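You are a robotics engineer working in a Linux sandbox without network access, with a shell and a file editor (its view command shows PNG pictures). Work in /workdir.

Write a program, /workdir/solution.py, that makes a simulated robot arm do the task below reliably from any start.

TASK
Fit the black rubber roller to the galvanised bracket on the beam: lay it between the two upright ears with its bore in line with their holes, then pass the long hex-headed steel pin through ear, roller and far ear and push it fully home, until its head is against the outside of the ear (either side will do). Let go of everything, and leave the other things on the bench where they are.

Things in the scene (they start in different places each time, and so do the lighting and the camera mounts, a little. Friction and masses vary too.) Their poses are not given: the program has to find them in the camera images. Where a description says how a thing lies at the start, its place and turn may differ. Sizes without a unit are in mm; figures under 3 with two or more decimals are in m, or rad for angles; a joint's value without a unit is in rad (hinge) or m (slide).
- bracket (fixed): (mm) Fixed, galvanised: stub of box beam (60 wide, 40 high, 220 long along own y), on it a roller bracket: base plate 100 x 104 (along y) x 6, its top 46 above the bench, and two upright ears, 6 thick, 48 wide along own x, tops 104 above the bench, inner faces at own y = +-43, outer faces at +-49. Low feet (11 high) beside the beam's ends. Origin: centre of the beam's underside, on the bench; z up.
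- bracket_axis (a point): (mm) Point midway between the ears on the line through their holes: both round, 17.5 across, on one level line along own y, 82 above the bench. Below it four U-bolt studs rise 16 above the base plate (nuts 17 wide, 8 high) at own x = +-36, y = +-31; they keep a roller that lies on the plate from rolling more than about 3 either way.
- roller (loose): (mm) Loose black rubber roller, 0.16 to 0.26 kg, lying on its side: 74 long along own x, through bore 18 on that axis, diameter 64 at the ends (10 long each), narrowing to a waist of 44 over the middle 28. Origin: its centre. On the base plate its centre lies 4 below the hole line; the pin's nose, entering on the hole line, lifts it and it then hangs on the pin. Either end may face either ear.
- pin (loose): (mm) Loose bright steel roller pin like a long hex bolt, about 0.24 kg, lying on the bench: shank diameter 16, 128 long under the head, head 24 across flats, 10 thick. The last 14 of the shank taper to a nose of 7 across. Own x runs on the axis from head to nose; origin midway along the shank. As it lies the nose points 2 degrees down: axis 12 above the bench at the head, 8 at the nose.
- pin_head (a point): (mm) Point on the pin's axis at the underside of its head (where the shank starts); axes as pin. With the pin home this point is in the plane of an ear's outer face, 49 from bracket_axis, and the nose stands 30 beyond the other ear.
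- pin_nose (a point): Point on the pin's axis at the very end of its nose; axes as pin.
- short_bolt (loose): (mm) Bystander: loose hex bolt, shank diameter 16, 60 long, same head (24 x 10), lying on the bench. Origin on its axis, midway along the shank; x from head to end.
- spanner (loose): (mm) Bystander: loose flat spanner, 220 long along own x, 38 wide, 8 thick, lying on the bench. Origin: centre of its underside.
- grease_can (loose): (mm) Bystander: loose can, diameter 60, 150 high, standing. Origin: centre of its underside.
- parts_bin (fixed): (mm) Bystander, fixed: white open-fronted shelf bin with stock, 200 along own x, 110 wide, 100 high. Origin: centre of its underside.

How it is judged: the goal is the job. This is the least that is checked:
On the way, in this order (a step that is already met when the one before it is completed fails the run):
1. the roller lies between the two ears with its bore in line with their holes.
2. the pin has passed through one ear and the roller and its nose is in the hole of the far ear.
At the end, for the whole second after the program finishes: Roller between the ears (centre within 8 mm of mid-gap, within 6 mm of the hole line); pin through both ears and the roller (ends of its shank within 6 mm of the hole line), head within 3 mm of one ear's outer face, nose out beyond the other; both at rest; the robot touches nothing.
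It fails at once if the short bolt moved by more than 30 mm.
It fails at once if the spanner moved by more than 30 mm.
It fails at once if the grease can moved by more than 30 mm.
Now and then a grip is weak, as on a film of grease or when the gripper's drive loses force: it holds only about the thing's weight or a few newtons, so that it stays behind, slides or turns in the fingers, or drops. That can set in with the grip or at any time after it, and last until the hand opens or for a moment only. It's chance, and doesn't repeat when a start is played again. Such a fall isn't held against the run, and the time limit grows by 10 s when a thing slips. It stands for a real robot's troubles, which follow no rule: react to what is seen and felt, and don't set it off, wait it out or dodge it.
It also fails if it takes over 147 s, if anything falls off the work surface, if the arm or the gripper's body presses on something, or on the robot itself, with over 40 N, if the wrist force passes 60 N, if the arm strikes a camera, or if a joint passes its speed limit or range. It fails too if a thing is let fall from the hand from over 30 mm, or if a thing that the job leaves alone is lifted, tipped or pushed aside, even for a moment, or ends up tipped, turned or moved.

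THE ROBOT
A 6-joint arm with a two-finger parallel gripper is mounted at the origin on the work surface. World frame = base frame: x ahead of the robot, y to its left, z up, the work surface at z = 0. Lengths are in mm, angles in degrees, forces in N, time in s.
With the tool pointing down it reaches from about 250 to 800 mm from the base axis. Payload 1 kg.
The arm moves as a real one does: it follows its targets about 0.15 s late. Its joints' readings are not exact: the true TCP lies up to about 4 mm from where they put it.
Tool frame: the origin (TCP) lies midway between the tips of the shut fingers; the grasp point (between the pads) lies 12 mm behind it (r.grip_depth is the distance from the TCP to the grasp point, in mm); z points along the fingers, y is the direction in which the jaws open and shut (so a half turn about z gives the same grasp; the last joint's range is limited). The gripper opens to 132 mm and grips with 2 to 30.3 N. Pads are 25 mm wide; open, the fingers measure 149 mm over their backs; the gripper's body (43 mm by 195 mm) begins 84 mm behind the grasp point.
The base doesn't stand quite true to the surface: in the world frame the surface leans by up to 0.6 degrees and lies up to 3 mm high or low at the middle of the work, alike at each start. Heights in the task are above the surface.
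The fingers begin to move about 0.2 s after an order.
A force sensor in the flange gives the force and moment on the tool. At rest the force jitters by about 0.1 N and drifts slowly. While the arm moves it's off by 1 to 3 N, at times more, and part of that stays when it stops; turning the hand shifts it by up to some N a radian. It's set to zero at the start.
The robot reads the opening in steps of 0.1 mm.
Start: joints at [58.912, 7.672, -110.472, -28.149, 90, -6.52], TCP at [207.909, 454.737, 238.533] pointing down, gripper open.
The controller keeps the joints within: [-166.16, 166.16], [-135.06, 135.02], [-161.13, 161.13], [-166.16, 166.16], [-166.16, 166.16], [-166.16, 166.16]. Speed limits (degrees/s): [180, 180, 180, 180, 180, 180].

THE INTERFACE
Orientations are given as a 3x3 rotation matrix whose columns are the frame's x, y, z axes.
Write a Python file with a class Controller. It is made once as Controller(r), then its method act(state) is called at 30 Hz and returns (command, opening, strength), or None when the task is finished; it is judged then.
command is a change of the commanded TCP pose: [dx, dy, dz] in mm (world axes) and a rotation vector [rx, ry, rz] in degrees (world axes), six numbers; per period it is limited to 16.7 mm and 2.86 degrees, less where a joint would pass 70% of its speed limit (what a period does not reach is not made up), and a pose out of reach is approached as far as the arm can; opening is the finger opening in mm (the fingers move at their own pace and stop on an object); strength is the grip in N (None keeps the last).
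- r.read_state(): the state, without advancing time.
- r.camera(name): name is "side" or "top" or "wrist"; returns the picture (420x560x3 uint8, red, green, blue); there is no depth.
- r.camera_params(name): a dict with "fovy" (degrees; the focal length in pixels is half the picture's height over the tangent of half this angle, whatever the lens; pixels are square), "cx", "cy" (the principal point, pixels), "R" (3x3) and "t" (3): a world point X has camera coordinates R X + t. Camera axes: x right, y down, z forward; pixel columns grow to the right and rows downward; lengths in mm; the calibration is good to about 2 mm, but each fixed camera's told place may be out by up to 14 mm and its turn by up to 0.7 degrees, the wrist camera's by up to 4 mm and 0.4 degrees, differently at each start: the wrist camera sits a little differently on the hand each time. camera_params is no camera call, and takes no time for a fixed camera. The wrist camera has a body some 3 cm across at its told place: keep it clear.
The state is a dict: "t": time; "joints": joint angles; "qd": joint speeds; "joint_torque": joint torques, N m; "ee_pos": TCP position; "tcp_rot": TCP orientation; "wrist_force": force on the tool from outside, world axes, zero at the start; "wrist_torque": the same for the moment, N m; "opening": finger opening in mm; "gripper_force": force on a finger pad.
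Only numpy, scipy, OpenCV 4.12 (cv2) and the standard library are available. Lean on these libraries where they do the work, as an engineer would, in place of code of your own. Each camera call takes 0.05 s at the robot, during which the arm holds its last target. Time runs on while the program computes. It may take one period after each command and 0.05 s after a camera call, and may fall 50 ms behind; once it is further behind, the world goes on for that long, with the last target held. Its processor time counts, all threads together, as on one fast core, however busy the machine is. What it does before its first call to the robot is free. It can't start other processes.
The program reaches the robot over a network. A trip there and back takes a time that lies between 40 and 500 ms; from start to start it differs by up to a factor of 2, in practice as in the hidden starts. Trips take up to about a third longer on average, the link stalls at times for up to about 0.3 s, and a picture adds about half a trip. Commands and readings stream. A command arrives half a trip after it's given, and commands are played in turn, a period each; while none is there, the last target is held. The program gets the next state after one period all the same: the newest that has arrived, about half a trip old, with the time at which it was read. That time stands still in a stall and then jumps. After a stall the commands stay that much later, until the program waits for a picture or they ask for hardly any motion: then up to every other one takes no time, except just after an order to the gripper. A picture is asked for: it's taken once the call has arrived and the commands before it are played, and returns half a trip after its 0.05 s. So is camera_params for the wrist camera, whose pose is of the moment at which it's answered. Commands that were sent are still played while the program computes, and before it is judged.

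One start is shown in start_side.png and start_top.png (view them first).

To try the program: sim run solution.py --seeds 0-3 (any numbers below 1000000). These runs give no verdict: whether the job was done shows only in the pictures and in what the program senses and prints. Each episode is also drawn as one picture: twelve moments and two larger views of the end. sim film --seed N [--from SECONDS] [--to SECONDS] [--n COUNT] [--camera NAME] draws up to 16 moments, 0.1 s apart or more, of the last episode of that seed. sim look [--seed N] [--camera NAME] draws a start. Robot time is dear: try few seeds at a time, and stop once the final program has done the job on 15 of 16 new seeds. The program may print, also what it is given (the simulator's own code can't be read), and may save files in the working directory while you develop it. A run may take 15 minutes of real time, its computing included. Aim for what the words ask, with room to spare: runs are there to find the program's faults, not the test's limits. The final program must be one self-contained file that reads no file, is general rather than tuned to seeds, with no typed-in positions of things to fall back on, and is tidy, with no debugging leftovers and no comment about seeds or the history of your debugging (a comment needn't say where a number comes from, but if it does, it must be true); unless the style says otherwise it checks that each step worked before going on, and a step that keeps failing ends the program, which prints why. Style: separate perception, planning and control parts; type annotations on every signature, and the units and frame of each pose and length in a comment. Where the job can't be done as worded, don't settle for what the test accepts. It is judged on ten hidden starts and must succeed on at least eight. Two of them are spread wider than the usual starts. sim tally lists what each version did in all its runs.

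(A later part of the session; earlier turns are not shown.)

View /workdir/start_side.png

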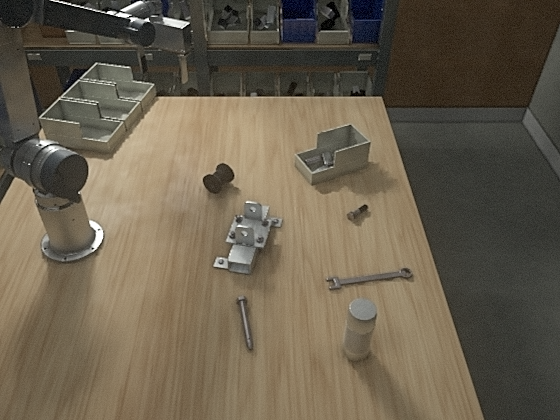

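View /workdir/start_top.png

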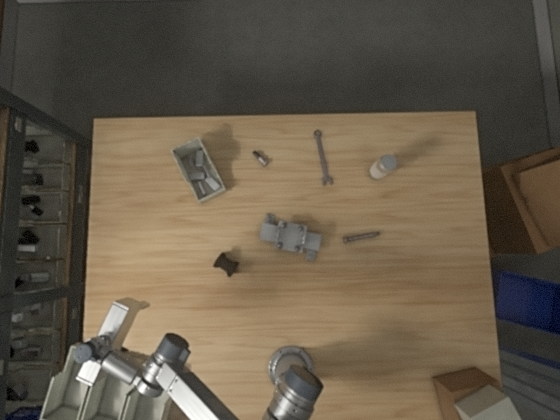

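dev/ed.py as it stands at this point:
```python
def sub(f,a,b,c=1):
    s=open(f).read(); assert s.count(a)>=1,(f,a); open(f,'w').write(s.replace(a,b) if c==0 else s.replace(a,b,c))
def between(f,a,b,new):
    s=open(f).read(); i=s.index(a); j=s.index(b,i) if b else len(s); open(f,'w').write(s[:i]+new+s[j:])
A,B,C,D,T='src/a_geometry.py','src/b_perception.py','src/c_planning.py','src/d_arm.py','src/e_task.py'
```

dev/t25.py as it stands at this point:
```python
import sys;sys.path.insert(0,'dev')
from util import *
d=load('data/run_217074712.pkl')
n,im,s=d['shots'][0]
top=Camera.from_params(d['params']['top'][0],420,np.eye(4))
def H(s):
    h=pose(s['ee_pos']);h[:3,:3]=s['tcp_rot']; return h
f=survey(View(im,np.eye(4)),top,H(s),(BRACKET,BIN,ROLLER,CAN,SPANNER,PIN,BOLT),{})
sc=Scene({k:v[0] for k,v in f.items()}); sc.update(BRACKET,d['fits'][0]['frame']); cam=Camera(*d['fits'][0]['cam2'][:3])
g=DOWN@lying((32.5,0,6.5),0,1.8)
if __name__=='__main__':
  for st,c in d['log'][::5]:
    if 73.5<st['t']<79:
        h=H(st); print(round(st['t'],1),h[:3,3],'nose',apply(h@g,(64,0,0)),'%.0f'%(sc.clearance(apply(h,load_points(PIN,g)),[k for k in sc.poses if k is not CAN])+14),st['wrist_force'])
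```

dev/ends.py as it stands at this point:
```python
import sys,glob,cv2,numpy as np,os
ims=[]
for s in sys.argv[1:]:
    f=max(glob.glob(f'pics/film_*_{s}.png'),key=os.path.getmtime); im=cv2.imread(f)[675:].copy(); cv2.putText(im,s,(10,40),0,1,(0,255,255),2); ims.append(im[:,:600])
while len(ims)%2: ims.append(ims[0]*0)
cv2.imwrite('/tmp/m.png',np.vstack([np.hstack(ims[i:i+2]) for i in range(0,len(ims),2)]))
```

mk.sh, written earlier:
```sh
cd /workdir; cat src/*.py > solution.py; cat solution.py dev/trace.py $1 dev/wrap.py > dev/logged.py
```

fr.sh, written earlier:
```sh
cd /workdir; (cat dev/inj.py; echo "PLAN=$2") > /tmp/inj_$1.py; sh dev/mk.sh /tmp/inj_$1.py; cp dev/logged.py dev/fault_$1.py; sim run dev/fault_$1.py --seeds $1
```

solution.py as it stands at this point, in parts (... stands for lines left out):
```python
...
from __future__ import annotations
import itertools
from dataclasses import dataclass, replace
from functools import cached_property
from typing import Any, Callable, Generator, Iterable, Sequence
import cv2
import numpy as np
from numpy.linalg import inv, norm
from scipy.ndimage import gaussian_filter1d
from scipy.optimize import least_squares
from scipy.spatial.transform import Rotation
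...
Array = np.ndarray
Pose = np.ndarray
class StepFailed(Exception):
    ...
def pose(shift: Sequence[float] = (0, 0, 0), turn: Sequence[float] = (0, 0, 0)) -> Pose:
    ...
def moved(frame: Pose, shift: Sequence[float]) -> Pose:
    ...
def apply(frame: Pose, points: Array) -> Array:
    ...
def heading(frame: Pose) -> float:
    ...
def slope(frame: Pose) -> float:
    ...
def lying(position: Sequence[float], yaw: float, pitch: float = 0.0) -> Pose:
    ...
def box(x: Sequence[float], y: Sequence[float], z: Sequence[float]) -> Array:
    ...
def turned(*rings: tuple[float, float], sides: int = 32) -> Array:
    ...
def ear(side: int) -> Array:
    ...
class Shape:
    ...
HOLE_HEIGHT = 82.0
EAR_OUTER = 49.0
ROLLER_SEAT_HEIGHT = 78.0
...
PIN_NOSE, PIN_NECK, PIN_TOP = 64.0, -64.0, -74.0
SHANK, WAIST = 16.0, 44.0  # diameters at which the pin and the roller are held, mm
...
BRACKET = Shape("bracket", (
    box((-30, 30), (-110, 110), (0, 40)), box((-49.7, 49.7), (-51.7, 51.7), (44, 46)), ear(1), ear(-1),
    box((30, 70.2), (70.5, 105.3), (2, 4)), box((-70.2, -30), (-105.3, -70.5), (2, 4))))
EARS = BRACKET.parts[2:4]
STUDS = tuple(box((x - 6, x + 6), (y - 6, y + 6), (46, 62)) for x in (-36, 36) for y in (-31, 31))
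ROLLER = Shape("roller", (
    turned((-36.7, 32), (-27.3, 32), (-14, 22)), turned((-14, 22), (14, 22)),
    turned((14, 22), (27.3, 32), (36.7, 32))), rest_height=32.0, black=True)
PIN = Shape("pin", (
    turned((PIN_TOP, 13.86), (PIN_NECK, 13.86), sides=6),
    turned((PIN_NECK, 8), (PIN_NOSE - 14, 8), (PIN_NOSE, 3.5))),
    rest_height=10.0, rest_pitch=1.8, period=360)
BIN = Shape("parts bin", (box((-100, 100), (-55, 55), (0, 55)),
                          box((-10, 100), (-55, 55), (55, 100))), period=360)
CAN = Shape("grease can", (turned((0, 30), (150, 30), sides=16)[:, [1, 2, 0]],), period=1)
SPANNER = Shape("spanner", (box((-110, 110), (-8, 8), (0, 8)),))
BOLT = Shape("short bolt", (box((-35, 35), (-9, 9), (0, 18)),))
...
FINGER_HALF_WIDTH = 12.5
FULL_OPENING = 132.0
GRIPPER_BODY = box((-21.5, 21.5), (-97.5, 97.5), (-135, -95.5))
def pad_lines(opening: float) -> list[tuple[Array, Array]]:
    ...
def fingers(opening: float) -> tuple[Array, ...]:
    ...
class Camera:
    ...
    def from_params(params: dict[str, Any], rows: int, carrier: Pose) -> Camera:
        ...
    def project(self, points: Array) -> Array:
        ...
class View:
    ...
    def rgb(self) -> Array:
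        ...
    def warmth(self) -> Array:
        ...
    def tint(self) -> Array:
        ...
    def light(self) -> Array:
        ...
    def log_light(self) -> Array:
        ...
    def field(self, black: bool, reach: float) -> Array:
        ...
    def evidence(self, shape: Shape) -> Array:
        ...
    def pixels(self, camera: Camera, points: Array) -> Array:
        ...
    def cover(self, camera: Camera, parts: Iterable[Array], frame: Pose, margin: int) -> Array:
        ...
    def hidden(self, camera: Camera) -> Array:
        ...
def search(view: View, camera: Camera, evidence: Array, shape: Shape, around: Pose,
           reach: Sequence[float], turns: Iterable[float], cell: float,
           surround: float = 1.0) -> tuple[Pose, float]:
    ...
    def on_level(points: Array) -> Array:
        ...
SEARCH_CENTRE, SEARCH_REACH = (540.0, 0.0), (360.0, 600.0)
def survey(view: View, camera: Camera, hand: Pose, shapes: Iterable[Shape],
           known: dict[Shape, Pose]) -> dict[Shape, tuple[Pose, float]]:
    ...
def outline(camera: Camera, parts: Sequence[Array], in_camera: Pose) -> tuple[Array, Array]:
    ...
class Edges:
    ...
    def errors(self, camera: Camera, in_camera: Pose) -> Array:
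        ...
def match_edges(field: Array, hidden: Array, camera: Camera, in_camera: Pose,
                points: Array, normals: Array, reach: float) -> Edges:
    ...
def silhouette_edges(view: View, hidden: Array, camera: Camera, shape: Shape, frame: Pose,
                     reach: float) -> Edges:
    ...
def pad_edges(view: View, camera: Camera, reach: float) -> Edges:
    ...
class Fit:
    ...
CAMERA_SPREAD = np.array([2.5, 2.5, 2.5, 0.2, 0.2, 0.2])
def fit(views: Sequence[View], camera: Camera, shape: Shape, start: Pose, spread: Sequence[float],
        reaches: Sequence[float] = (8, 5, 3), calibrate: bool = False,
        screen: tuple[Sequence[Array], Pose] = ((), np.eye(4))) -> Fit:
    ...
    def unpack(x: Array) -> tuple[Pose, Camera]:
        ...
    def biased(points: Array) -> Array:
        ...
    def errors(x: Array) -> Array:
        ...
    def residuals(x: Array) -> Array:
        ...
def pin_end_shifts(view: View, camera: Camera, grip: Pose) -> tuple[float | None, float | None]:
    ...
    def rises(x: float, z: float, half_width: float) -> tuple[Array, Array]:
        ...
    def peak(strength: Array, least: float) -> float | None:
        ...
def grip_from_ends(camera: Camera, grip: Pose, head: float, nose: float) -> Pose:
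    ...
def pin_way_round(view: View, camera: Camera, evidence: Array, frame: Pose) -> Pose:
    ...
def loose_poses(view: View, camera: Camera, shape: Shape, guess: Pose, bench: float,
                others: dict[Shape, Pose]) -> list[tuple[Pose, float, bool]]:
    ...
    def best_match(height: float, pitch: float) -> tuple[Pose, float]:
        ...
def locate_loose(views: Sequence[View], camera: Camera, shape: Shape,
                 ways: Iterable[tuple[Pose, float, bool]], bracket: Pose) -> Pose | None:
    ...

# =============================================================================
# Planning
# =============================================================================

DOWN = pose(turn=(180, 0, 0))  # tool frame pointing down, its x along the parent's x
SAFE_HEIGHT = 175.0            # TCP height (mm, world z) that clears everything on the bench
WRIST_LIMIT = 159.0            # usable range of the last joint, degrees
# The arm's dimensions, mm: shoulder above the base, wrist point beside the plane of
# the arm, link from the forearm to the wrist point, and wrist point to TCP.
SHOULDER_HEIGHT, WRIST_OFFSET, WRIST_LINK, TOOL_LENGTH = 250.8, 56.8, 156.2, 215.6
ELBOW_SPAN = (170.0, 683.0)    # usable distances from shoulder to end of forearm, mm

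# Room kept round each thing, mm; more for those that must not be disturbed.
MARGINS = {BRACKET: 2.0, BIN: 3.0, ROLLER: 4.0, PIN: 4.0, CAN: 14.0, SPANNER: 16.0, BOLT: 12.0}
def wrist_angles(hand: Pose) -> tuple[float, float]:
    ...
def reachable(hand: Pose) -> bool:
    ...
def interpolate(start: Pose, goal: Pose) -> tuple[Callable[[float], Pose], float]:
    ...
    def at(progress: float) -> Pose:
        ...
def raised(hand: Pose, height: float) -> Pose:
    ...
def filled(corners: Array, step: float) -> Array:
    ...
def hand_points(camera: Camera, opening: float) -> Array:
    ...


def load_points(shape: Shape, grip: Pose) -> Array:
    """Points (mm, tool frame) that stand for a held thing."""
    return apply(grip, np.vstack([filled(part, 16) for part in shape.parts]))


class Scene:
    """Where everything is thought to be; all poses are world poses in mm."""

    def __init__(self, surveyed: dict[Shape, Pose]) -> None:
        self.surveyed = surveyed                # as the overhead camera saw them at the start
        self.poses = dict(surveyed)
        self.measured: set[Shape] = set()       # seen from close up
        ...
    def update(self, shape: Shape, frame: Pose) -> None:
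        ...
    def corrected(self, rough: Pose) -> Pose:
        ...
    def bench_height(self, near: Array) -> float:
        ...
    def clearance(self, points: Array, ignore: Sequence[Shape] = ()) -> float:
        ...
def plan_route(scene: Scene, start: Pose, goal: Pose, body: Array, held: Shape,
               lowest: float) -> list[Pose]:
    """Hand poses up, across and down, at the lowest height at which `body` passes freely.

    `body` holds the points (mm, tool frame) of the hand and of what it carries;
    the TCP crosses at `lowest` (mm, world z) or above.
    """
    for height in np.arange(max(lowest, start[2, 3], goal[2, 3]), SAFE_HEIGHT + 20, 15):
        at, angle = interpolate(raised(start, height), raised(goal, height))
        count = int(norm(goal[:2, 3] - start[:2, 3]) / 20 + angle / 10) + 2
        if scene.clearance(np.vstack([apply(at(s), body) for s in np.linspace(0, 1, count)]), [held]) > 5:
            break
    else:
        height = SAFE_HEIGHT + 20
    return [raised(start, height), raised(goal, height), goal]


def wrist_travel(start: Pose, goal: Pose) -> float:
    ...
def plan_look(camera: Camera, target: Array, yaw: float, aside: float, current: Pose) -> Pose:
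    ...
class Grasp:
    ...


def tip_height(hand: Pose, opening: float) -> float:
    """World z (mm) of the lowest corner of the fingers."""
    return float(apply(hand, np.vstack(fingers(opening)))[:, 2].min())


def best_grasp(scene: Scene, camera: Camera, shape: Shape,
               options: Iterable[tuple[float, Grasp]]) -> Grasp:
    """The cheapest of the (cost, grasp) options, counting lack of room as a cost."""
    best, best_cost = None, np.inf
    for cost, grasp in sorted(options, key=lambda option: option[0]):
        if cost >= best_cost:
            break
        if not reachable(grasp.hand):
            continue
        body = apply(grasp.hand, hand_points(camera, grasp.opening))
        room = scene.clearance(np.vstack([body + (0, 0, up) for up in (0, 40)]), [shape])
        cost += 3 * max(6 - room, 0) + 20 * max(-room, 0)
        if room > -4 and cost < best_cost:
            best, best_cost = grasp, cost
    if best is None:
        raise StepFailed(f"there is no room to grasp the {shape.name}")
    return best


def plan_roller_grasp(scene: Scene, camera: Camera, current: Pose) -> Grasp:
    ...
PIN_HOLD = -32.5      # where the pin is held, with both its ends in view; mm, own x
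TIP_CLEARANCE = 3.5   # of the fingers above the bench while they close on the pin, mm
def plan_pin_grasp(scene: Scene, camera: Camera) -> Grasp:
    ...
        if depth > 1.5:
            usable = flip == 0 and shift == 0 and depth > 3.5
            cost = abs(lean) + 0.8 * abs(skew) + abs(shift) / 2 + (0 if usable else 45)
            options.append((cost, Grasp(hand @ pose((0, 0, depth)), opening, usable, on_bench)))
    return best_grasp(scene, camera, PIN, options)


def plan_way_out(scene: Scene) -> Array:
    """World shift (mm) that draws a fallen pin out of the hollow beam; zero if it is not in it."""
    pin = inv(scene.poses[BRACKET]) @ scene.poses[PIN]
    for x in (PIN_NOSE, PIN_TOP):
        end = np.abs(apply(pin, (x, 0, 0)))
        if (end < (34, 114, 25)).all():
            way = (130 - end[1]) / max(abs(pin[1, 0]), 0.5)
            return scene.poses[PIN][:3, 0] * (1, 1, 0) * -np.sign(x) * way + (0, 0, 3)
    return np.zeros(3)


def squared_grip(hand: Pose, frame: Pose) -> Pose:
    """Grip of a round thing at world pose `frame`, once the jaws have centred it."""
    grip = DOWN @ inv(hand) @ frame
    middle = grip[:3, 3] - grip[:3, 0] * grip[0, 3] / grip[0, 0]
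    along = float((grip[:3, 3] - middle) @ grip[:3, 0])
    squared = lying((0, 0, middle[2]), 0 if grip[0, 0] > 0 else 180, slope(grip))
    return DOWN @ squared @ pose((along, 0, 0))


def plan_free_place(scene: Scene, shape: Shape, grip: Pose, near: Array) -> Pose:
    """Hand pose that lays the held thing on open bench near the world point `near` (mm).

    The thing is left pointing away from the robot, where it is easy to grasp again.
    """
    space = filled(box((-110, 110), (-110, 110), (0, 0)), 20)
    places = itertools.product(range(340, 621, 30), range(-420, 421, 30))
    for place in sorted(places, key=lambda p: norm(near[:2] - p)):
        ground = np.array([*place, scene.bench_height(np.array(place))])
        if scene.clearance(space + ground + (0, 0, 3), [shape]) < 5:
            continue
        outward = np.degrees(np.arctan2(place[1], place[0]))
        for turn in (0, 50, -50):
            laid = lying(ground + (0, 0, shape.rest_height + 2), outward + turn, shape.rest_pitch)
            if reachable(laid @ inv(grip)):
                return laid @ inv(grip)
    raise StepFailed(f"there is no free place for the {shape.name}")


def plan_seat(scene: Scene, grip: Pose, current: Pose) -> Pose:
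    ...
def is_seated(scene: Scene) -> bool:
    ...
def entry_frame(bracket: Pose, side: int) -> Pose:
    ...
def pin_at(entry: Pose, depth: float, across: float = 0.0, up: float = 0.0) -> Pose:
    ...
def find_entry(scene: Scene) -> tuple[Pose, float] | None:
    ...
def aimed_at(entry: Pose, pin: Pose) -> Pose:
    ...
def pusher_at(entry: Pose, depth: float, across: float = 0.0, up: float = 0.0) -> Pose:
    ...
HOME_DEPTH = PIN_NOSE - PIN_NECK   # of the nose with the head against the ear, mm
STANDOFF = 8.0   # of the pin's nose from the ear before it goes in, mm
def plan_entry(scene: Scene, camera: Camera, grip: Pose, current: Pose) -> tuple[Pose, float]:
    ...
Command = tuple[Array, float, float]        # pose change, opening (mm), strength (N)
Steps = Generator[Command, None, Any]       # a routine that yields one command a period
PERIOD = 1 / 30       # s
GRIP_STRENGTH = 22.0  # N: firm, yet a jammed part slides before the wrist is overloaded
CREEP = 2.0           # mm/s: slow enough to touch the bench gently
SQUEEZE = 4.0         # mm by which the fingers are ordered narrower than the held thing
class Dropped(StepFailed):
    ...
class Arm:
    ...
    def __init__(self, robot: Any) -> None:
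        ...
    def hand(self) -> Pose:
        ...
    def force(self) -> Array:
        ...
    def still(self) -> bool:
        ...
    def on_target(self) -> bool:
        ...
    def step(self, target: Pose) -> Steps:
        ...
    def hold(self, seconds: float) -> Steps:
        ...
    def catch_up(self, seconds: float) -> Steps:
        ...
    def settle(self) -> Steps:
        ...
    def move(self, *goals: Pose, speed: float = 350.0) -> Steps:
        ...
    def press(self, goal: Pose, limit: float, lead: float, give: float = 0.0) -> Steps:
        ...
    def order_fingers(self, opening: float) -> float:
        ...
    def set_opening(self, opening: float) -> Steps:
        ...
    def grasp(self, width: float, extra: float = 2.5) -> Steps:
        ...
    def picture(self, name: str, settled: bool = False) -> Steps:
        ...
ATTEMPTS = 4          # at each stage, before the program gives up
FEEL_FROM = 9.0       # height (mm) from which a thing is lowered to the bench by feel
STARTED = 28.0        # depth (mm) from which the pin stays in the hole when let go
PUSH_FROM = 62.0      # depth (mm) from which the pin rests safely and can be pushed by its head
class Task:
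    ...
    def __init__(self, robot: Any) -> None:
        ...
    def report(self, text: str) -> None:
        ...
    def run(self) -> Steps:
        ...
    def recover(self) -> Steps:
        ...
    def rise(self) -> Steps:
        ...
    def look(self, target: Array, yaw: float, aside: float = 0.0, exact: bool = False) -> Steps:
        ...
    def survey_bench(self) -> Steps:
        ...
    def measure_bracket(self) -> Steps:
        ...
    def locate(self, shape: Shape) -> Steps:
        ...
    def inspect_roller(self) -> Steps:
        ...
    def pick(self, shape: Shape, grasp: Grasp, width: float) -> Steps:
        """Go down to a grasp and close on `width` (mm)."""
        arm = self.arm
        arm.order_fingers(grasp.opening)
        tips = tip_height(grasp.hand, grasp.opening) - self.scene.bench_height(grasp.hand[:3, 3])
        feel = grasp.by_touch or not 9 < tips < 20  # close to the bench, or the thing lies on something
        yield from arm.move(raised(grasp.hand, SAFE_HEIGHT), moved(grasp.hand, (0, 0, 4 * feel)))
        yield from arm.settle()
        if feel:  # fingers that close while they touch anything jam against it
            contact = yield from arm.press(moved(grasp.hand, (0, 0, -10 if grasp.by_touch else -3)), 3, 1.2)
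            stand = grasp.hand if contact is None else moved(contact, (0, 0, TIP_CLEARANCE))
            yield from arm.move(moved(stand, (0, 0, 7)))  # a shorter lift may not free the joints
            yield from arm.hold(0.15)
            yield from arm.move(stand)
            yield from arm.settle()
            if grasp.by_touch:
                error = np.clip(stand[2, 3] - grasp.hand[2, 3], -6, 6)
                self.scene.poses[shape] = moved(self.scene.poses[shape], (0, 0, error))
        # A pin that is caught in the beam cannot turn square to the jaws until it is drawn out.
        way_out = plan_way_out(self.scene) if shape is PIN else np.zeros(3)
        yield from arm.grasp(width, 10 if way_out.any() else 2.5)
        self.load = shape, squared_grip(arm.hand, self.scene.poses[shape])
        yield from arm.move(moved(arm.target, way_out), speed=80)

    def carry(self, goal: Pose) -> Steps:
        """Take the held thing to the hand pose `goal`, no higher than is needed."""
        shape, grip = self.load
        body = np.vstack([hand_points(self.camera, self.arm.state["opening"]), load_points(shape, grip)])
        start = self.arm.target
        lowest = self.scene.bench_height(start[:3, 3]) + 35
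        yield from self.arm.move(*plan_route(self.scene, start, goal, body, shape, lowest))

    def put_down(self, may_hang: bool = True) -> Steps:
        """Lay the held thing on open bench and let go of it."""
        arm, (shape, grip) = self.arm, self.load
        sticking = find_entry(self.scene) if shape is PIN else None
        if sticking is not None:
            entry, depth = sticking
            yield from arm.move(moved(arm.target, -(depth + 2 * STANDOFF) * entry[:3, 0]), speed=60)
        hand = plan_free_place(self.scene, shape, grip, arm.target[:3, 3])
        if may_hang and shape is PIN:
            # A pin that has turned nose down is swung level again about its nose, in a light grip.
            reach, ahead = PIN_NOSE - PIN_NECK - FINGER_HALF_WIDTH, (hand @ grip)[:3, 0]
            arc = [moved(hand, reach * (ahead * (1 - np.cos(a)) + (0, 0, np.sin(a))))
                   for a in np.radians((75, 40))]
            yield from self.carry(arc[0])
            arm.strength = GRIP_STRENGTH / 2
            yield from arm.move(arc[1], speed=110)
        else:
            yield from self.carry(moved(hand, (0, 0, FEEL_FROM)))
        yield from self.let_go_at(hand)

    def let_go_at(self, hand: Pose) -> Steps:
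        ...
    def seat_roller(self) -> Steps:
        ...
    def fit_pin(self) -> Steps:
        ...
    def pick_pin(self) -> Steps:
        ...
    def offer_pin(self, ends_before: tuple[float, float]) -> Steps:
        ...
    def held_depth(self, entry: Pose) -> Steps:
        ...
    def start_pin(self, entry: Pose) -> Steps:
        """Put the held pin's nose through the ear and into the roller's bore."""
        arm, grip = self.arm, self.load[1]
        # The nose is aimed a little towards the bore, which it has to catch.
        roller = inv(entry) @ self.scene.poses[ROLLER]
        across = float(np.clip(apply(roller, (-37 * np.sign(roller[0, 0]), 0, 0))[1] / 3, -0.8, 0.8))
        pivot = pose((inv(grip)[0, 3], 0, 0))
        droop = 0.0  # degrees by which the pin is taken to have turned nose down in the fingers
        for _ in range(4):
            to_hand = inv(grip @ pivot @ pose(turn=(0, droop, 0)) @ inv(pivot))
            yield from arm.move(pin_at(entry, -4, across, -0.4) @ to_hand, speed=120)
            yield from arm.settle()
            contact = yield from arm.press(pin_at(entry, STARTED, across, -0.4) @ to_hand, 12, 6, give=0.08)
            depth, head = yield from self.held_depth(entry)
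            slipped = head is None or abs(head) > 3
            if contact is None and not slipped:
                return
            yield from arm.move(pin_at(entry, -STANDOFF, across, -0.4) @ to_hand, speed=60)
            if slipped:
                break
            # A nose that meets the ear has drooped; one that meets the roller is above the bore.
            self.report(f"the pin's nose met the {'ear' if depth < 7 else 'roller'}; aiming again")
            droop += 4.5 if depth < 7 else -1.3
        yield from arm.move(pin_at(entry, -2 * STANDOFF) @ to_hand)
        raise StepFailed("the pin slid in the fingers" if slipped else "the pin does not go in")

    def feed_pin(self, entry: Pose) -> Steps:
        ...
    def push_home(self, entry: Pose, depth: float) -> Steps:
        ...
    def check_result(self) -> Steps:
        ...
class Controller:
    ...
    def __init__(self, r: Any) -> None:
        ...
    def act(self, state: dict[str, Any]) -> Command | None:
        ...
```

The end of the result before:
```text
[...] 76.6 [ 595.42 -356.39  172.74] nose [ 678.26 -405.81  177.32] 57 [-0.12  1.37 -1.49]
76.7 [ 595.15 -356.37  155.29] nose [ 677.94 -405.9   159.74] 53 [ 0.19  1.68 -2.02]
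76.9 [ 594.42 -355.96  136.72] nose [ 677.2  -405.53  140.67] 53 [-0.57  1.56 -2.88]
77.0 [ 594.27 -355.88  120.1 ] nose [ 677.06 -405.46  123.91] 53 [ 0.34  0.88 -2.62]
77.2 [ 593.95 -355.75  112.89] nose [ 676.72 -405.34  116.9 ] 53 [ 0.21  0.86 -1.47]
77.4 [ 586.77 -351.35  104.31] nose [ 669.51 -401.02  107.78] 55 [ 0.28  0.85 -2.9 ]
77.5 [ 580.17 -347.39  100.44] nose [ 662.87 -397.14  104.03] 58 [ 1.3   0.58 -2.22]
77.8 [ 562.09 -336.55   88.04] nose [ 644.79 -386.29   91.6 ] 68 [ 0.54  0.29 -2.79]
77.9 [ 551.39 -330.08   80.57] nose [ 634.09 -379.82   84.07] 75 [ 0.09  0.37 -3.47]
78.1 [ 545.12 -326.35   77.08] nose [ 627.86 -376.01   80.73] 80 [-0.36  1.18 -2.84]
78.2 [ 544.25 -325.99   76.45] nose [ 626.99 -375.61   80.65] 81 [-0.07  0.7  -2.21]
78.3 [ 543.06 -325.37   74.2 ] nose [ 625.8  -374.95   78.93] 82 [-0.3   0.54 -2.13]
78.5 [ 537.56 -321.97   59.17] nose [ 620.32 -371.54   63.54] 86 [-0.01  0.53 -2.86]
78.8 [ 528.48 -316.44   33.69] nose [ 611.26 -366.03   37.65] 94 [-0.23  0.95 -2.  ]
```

```bash
cd /workdir; cp solution.py dev/v22.py; python3 - <<'E'
import sys;sys.path.insert(0,'dev')
from ed import *
sub(C,'''class Scene:''','''def drooped(grip: Pose, angle: float) -> Pose:
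    """The pin's grip once it has turned nose down by `angle` (degrees) between the pads."""
    pivot = pose((inv(grip)[0, 3], 0, 0))
    return grip @ pivot @ pose(turn=(0, angle, 0)) @ inv(pivot)


class Scene:''')
sub(T,"        pivot = pose((inv(grip)[0, 3], 0, 0))\n","")
sub(T,"inv(grip @ pivot @ pose(turn=(0, droop, 0)) @ inv(pivot))","inv(drooped(grip, droop))")
sub(C,"WRIST_LIMIT = 159.0 ","TOP_HEIGHT = 285.0             # the same with the pin hanging from the fingers\nWRIST_LIMIT = 159.0 ")
sub(C,"goal[2, 3]), SAFE_HEIGHT + 20, 15)","goal[2, 3]), TOP_HEIGHT, 15)")
sub(C,"        height = SAFE_HEIGHT + 20\n","        height = TOP_HEIGHT\n")
between(T,"    def carry(","        start = self.arm.target\n",'''    def carry(self, goal: Pose, may_hang: bool = False) -> Steps:
        """Take the held thing to the hand pose `goal`, no higher than is needed.

        With `may_hang`, room is left for a pin that has turned nose down in the fingers.
        """
        shape, grip = self.load
        grips = [drooped(grip, angle) for angle in range(0, 91, 15)] if may_hang else [grip]
        body = np.vstack([hand_points(self.camera, self.arm.state["opening"]),
                          *(load_points(shape, way) for way in grips)])
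''')
sub(T,"self.carry(arc[0])","self.carry(arc[0], may_hang=True)")
sub(C,'''            if reachable(laid @ inv(grip)):
''','''            swing = apply(laid, filled(box((0, 160), (0, 0), (0, 0)), 20))  # where a pin's nose may pass
            if reachable(laid @ inv(grip)) and scene.clearance(swing, [shape]) > 10:
''')
# way out: one function for both things, and counted in the room a grasp needs
s=open(C).read(); i=s.index("def plan_way_out("); j=s.index("def squared_grip("); s=s[:i]+s[j:]; open(C,'w').write(s)
sub(C,"def best_grasp(",'''def plan_way_out(scene: Scene, shape: Shape) -> Array:
    """World shift (mm) that draws a fallen pin out of the hollow beam; zero for anything else."""
    pin = inv(scene.poses[BRACKET]) @ scene.poses[PIN]
    for x in (PIN_NOSE, PIN_TOP):
        end = np.abs(apply(pin, (x, 0, 0)))
        if shape is PIN and (end < (34, 114, 25)).all():
            way = (130 - end[1]) / max(abs(pin[1, 0]), 0.5)
            return scene.poses[PIN][:3, 0] * (1, 1, 0) * -np.sign(x) * way + (0, 0, 3)
    return np.zeros(3)


def best_grasp(''')
sub(C,"    best, best_cost = None, np.inf\n    for cost, grasp","    best, best_cost, way_out = None, np.inf, plan_way_out(scene, shape)\n    for cost, grasp")
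sub(C,"np.vstack([body + (0, 0, up) for up in (0, 40)])","np.vstack([body, body + way_out + (0, 0, 40)])")
sub(T,"plan_way_out(self.scene) if shape is PIN else np.zeros(3)","plan_way_out(self.scene, shape)")
E
sh dev/mk.sh; diff dev/v22.py solution.py | grep -c '^[<>]'; awk 'length>112' solution.py; cat dev/t12.py | head -40; python3 dev/t12.py | tail -12
cat > dev/t26.py <<'E'
from t25 import *
import time
st=[s for s,c in d['log'] if s['t']>71.4][0]; h=H(st)
sc.poses[ROLLER]=sc.poses[BRACKET]@pose((0,0,78),(0,0,90))
hand=plan_free_place(sc,PIN,g,h[:3,3]); a=np.radians(75); goal=moved(hand,115.5*((hand@g)[:3,0]*(1-np.cos(a))+(0,0,np.sin(a))))
body=np.vstack([hand_points(cam,16),*(load_points(PIN,drooped(g,x)) for x in range(0,91,15))])
t=time.process_time(); r=plan_route(sc,h,goal,body,PIN,35); print([x[:3,3] for x in r],[reachable(x) for x in r],time.process_time()-t)
E
cd dev && cd .. && PYTHONPATH=dev python3 dev/t26.py
```

```text
58
import sys;sys.path.insert(0,'dev')
from util import *
import time
L=pickle.load(open('data/layouts.pkl','rb')); cam=Camera(*load(-1)['fits'][0]['cam'][:3]); SS={s.name:s for s in MARGINS}
cur=lying((500,0,175),-90)@DOWN
for i,l in enumerate(L):
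    sc=Scene({SS[k]:v for k,v in l.items()}); sc.update(BRACKET,l['bracket']); out=[]; t=time.process_time()
    try:
        g=plan_roller_grasp(sc,cam,cur); tilt=np.degrees(np.arccos(-g.hand[2,2])); room=sc.clearance(apply(g.hand,hand_points(cam,g.opening)),[ROLLER])
        if tilt>1 or room<6: out.append('roller tilt %.0f room %.0f'%(tilt,room))
        grip=squared_grip(g.hand,l['roller']); plan_seat(sc,grip,cur); sc.poses[ROLLER]=l['bracket']@pose((0,0,78),(0,0,90))
        for flip in (0,180):
            sc.poses[PIN]=lying(l['pin'][:3,3],heading(l['pin'])+flip,1.8)
            g=plan_pin_grasp(sc,cam); tilt=np.degrees(np.arccos(min(1,-g.hand[2,2]))); room=sc.clearance(apply(g.hand,hand_points(cam,g.opening)),[PIN]); grip=squared_grip(g.hand,sc.poses[PIN])
            sk=(heading(g.hand)-heading(sc.poses[PIN])+180)%360-180
            if tilt>1 or room<6 or not g.usable or abs(sk)>1: out.append('pin%d tilt %.0f skew %.0f room %.0f usable %d depth %.1f'%(flip,tilt,sk,room,g.usable,-grip[2,3]))
            if not g.usable: plan_free_place(sc,PIN,grip,g.hand[:3,3])
            else: E,ac=plan_entry(sc,cam,grip,g.hand)
        if ac!=-60: out.append(f'across {ac}')
    except StepFailed as e: out.append('FAIL '+str(e))
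    if out: print(100+i,out,round(time.process_time()-t,2))
162 ['roller tilt 6 room 14', 'pin0 tilt 4 skew 0 room 6 usable 1 depth 4.9', 'pin180 tilt 0 skew 24 room 7 usable 1 depth 6.5'] 0.09
163 ['pin0 tilt 0 skew -24 room 59 usable 1 depth 6.5'] 0.07
165 ['pin0 tilt 4 skew 0 room 6 usable 1 depth 4.9', 'pin180 tilt 4 skew 0 room 3 usable 1 depth 4.9'] 0.08
166 ['pin180 tilt 0 skew 0 room 5 usable 1 depth 6.5'] 0.07
167 ['pin180 tilt 0 skew 24 room 23 usable 1 depth 6.5'] 0.07
168 ['pin0 tilt 4 skew 0 room 5 usable 1 depth 4.9', 'pin180 tilt 4 skew 0 room 4 usable 1 depth 4.9'] 0.07
173 ['pin0 tilt 4 skew 0 room 5 usable 1 depth 4.9', 'pin180 tilt 4 skew 8 room 5 usable 1 depth 4.6'] 0.07
174 ['pin180 tilt 0 skew -8 room 95 usable 1 depth 6.5'] 0.07
175 ['roller tilt 6 room 13', 'pin0 tilt 0 skew 16 room 79 usable 1 depth 6.5'] 0.07
176 ['pin0 tilt 4 skew 0 room 3 usable 1 depth 4.9'] 0.07
177 ['roller tilt 0 room 5', 'pin0 tilt 0 skew -24 room 56 usable 1 depth 6.5'] 0.07
178 ['pin0 tilt 4 skew 0 room 4 usable 1 depth 4.9'] 0.07
Traceback (most recent call last):
  File "/workdir/dev/t26.py", line 1, in <module>
    from t25 import *
  File "/workdir/dev/t25.py", line 2, in <module>
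    from util import *
  File "/workdir/dev/util.py", line 3, in <module>
    import types; M=types.ModuleType('M'); sys.modules['M']=M; exec(compile(src,'src','exec'),M.__dict__)
                                                               ~~~~^^^^^^^^^^^^^^^^^^^^^^^^^^^^^^^^^^^^^^
  File "src", line 17, in <module>
ModuleNotFoundError: No module named 'cv2'
```

```bash
cd /workdir; python3 dev/t26.py; python3 dev/t12.py | grep -c FAIL; sh dev/fr.sh 14 "[('pin','carry',20,'weak')]" | grep -v "fit \|ends"; sh dev/mk.sh; sim tally | tail -3
```

```text
[array([ 761.74, -214.61,  230.73]), array([ 595.5 , -357.3 ,  230.73]), array([ 595.5 , -357.3 ,  110.73])] [True, True, True] 0.06970343400000001
0
seed 14: ran (133.59 s, 1.58 s of it while the program computed)
  peaks (forces smoothed over 0.04 s; joint_speed as a share of its limit): {'wrist_N': 23.56, 'joint_speed': 0.48}
  printed:
          press 28.7-30.4 gf 22 hit off goal [0.06 0.09 3.96] F [-1.6 -2.4  4.6]
     33.6 s  roller seated
          press 42.9-46.2 gf 2 hit off goal [-0.02 -0.04  8.36] F [2.3 1.9 3.6]
       INJECT weak pin carry 53.9
     56.3 s  fitting the pin failed: the pin has slipped in the fingers
     56.5 s  emptying the hand failed: it slipped out of the fingers
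     61.9 s  moving the pin to a better place
          press 66.4-69.7 gf 2 hit off goal [ 0.1  -1.12  7.11] F [-3.5 -0.9  4.1]
          press 79.2-82.2 gf 22 free off goal [-0.14  0.71  1.14] F [ 1.2 -1.3  4.5]
          press 93.2-95.8 gf 2 hit off goal [ 0.11 -0.11  8.98] F [-2.   3.6  4.7]
          press 105.8-110.2 gf 22 free off goal [-0.36  0.14 -0.11] F [-0.2  0.4  0.2] [-2.2  2.3  3. ] [-2.   3.3  3.4] [-1.7  3.3  3.8]
          press 111.5-116.9 gf 22 free off goal [-0.37  0.53  0.63] F [-2.   3.1  4.1] [-2.3  2.5  4.8] [-3.5  1.6  4.6] [-4.2  1.   4.4]
          press 121.9-129.1 gf 7 hit off goal [-9.34  0.21  1.11] F [-1.2 -0.  -0.1] [-2.7 -0.9 -1.2] [-3.4 -1.6 -0.9] [-15.3  -8.4  -7.5]
    129.3 s  pin home: its head was felt -0.3 mm from where it belongs
    132.0 s  done
    saved data/run_217978301.pkl
seed 14 drawn, picture: /workdir/pics/film_48_14.png
1 run
version 22, solution.py: 16 runs, on seeds 1000-1015; peak wrist force 35 N, highest fall 6 mm, largest shift of a thing to be left alone 0 mm
version 23, dev/fault_14.py: 1 runs, on seeds 14; peak wrist force 24 N, highest fall 10 mm, largest shift of a thing to be left alone 0 mm
The program as it stands hasn't run.
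```

```bash
cd /workdir; md5sum solution.py; sim run solution.py --seeds 2000-2003 | grep -v "drawn\|printed"; python3 dev/ends.py 2000 2001 2002 2003
```

View /tmp/m.png

```text
bb38377e74460b0bab4b5246990c9c30  solution.py
seed 2000: ran (73.06 s, 0.53 s of it while the program computed)
  peaks (forces smoothed over 0.04 s; joint_speed as a share of its limit): {'wrist_N': 21.59, 'joint_speed': 0.56}
     30.5 s  roller seated
     69.2 s  pin home: its head was felt -0.3 mm from where it belongs
     71.6 s  done
seed 2001: ran (73.3 s, 0.53 s of it while the program computed)
  peaks (forces smoothed over 0.04 s; joint_speed as a share of its limit): {'wrist_N': 26.79, 'joint_speed': 0.54}
     29.2 s  roller seated
     69.5 s  pin home: its head was felt +1.4 mm from where it belongs
     71.8 s  done
seed 2002: ran (83.91 s, 1.07 s of it while the program computed)
  peaks (forces smoothed over 0.04 s; joint_speed as a share of its limit): {'wrist_N': 28.6, 'joint_speed': 0.51}
     33.4 s  roller seated
     79.9 s  pin home: its head was felt -0.1 mm from where it belongs
     82.4 s  done
seed 2003: ran (95.14 s, 0.59 s of it while the program computed)
  peaks (forces smoothed over 0.04 s; joint_speed as a share of its limit): {'wrist_N': 29.77, 'joint_speed': 0.49}
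     37.8 s  roller seated
     90.9 s  pin home: its head was felt +1.2 mm from where it belongs
     93.5 s  done
4 run
```

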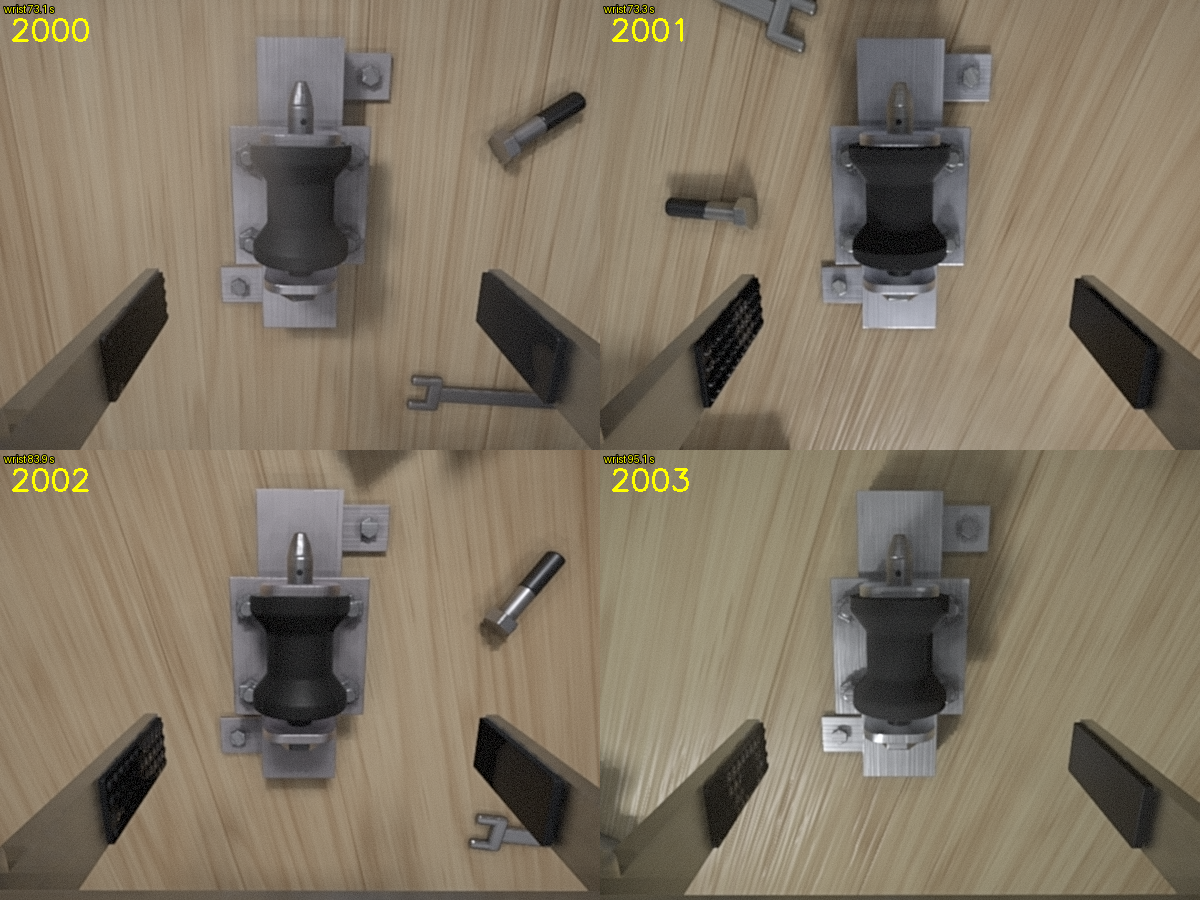

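```bash
cd /workdir; sim run solution.py --seeds 2004-2007 | grep -v "drawn\|printed"; python3 dev/ends.py 2004 2005 2006 2007
```

View /tmp/m.png

```text
seed 2004: ran (103.35 s, 0.69 s of it while the program computed)
  peaks (forces smoothed over 0.04 s; joint_speed as a share of its limit): {'wrist_N': 44.22, 'joint_speed': 0.59}
     30.8 s  roller seated
     50.4 s  fitting the pin failed: the pin has slipped in the fingers
     99.4 s  pin home: its head was felt +1.2 mm from where it belongs
    101.9 s  done
seed 2005: ran (80.42 s, 0.54 s of it while the program computed)
  peaks (forces smoothed over 0.04 s; joint_speed as a share of its limit): {'wrist_N': 31.49, 'joint_speed': 0.52}
     35.0 s  roller seated
     76.4 s  pin home: its head was felt -0.5 mm from where it belongs
     78.8 s  done
seed 2006: ran (82.83 s, 0.55 s of it while the program computed)
  peaks (forces smoothed over 0.04 s; joint_speed as a share of its limit): {'wrist_N': 23.71, 'joint_speed': 0.43}
     34.0 s  roller seated
     78.9 s  pin home: its head was felt -0.4 mm from where it belongs
     81.4 s  done
seed 2007: ran (77.26 s, 0.54 s of it while the program computed)
  peaks (forces smoothed over 0.04 s; joint_speed as a share of its limit): {'wrist_N': 26.35, 'joint_speed': 0.53}
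     31.6 s  roller seated
     73.4 s  pin home: its head was felt -0.5 mm from where it belongs
     75.7 s  done
4 run
```

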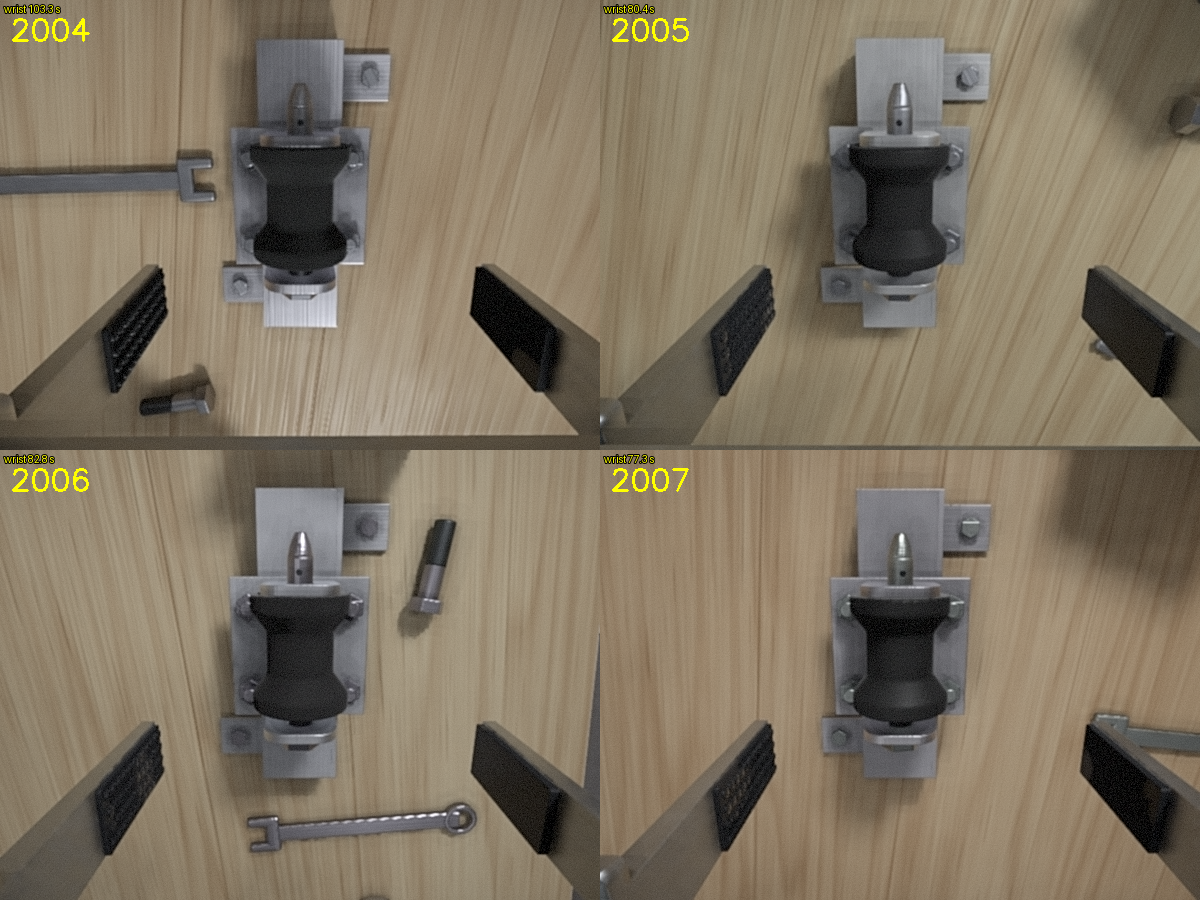

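```bash
cd /workdir; sim film --seed 2004 --from 48 --to 63 --n 16 --camera wrist; sim run solution.py --seeds 2008-2011 | grep -v "drawn\|printed"; python3 dev/ends.py 2008 2009 2010 2011
```

View /workdir/pics/part_14_2004.png

View /tmp/m.png

```text
picture: /workdir/pics/part_14_2004.png
seed 2008: ran (81.42 s, 0.53 s of it while the program computed)
  peaks (forces smoothed over 0.04 s; joint_speed as a share of its limit): {'wrist_N': 21.73, 'joint_speed': 0.43}
     32.3 s  roller seated
     77.5 s  pin home: its head was felt -0.4 mm from where it belongs
     79.9 s  done
seed 2009: ran (89.88 s, 0.57 s of it while the program computed)
  peaks (forces smoothed over 0.04 s; joint_speed as a share of its limit): {'wrist_N': 30.06, 'joint_speed': 0.45}
     33.1 s  roller seated
     85.6 s  pin home: its head was felt -0.4 mm from where it belongs
     88.3 s  done
seed 2010: ran (76.4 s, 0.53 s of it while the program computed)
  peaks (forces smoothed over 0.04 s; joint_speed as a share of its limit): {'wrist_N': 30.67, 'joint_speed': 0.44}
     29.4 s  roller seated
     72.5 s  pin home: its head was felt -0.3 mm from where it belongs
     74.9 s  done
seed 2011: ran (74.59 s, 0.53 s of it while the program computed)
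  peaks (forces smoothed over 0.04 s; joint_speed as a share of its limit): {'wrist_N': 28.6, 'joint_speed': 0.55}
     31.1 s  roller seated
     70.8 s  pin home: its head was felt -0.5 mm from where it belongs
     73.1 s  done
4 run
```

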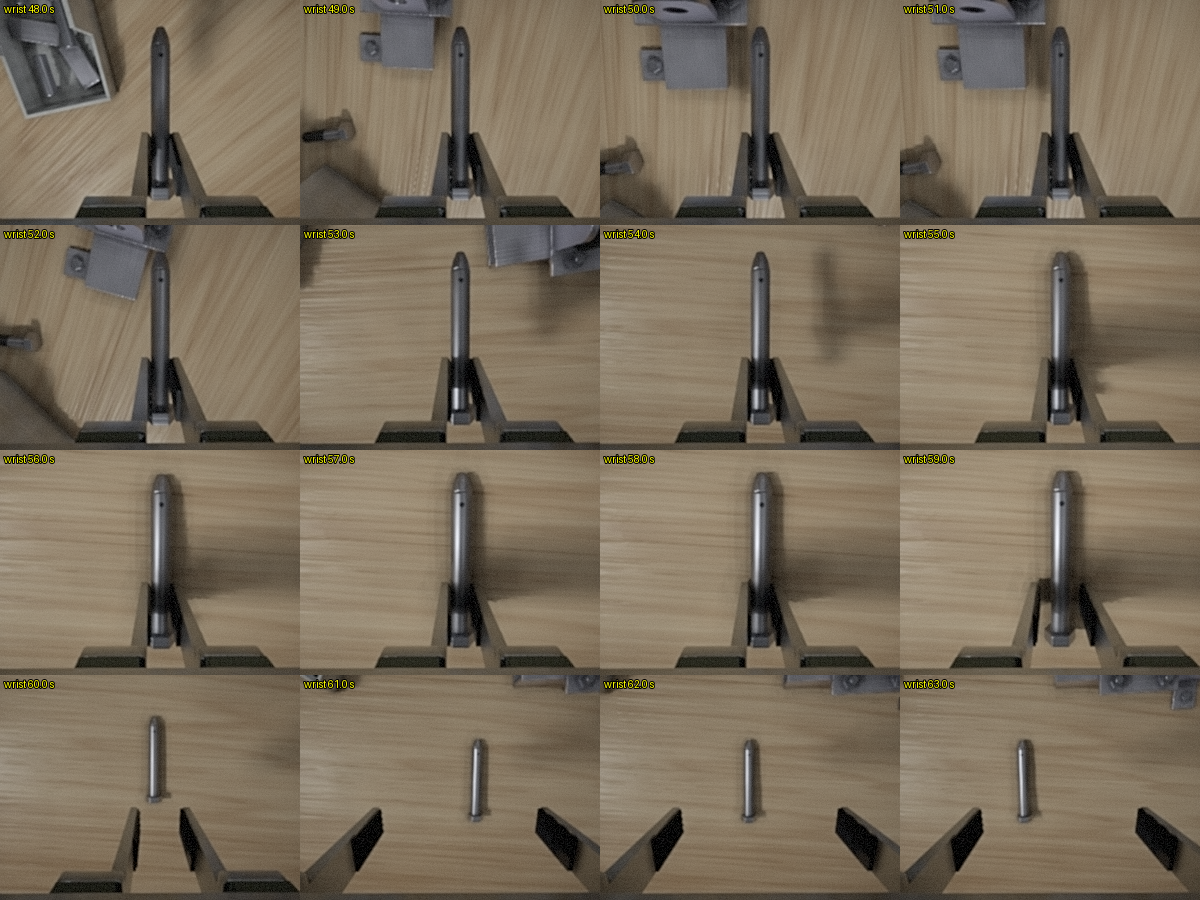

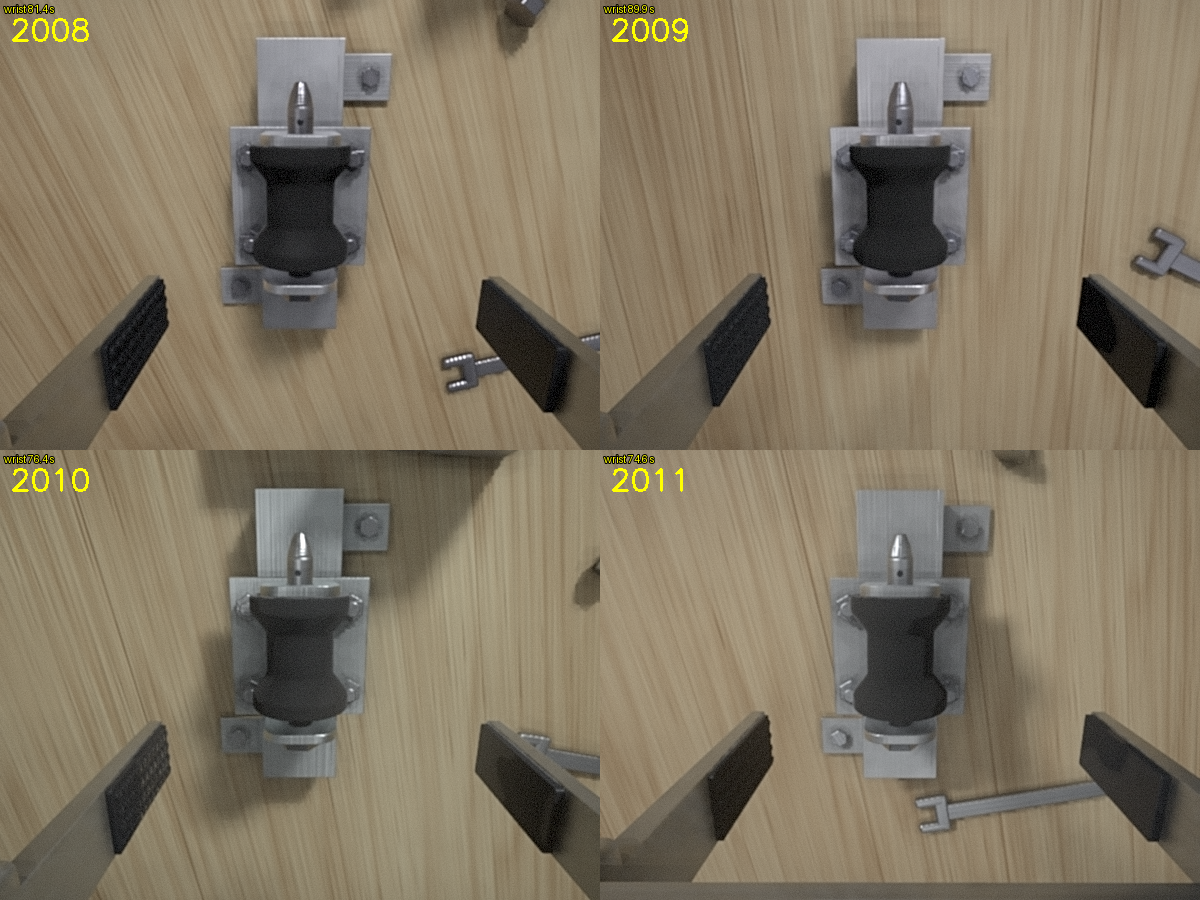

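```bash
cd /workdir; sim run solution.py --seeds 2012-2015 | grep -v "drawn\|printed"; python3 dev/ends.py 2012 2013 2014 2015; sim tally | tail -3; md5sum solution.py
```

View /tmp/m.png

```text
seed 2012: ran (83.8 s, 0.53 s of it while the program computed)
  peaks (forces smoothed over 0.04 s; joint_speed as a share of its limit): {'wrist_N': 26.84, 'joint_speed': 0.43}
     33.1 s  roller seated
     79.6 s  pin home: its head was felt +1.6 mm from where it belongs
     82.2 s  done
seed 2013: ran (83.09 s, 0.58 s of it while the program computed)
  peaks (forces smoothed over 0.04 s; joint_speed as a share of its limit): {'wrist_N': 20.53, 'joint_speed': 0.43}
     34.5 s  roller seated
     79.2 s  pin home: its head was felt -0.6 mm from where it belongs
     81.6 s  done
seed 2014: ran (79.26 s, 0.54 s of it while the program computed)
  peaks (forces smoothed over 0.04 s; joint_speed as a share of its limit): {'wrist_N': 24.22, 'joint_speed': 0.43}
     31.3 s  roller seated
     75.1 s  pin home: its head was felt -0.6 mm from where it belongs
     77.7 s  done
seed 2015: ran (81.28 s, 0.53 s of it while the program computed)
  peaks (forces smoothed over 0.04 s; joint_speed as a share of its limit): {'wrist_N': 28.34, 'joint_speed': 0.43}
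     32.1 s  roller seated
     77.2 s  pin home: its head was felt +1.1 mm from where it belongs
     79.8 s  done
4 run
version 22, solution.py: 16 runs, on seeds 1000-1015; peak wrist force 35 N, highest fall 6 mm, largest shift of a thing to be left alone 0 mm
version 23, dev/fault_14.py: 1 runs, on seeds 14; peak wrist force 24 N, highest fall 10 mm, largest shift of a thing to be left alone 0 mm
version 24, solution.py as it stands: 16 runs, on seeds 2000-2015; peak wrist force 44 N, highest fall 0 mm, largest shift of a thing to be left alone 0 mm
bb38377e74460b0bab4b5246990c9c30  solution.py
```

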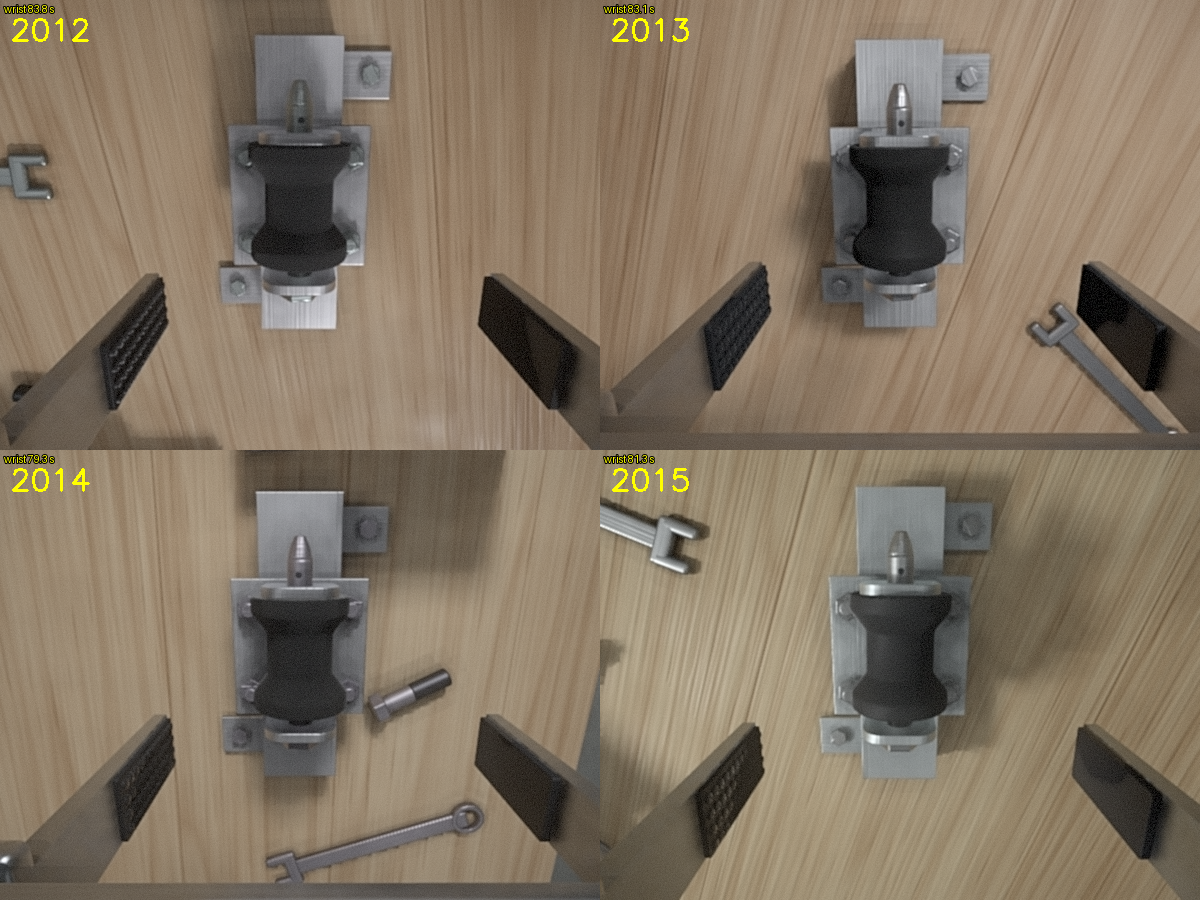

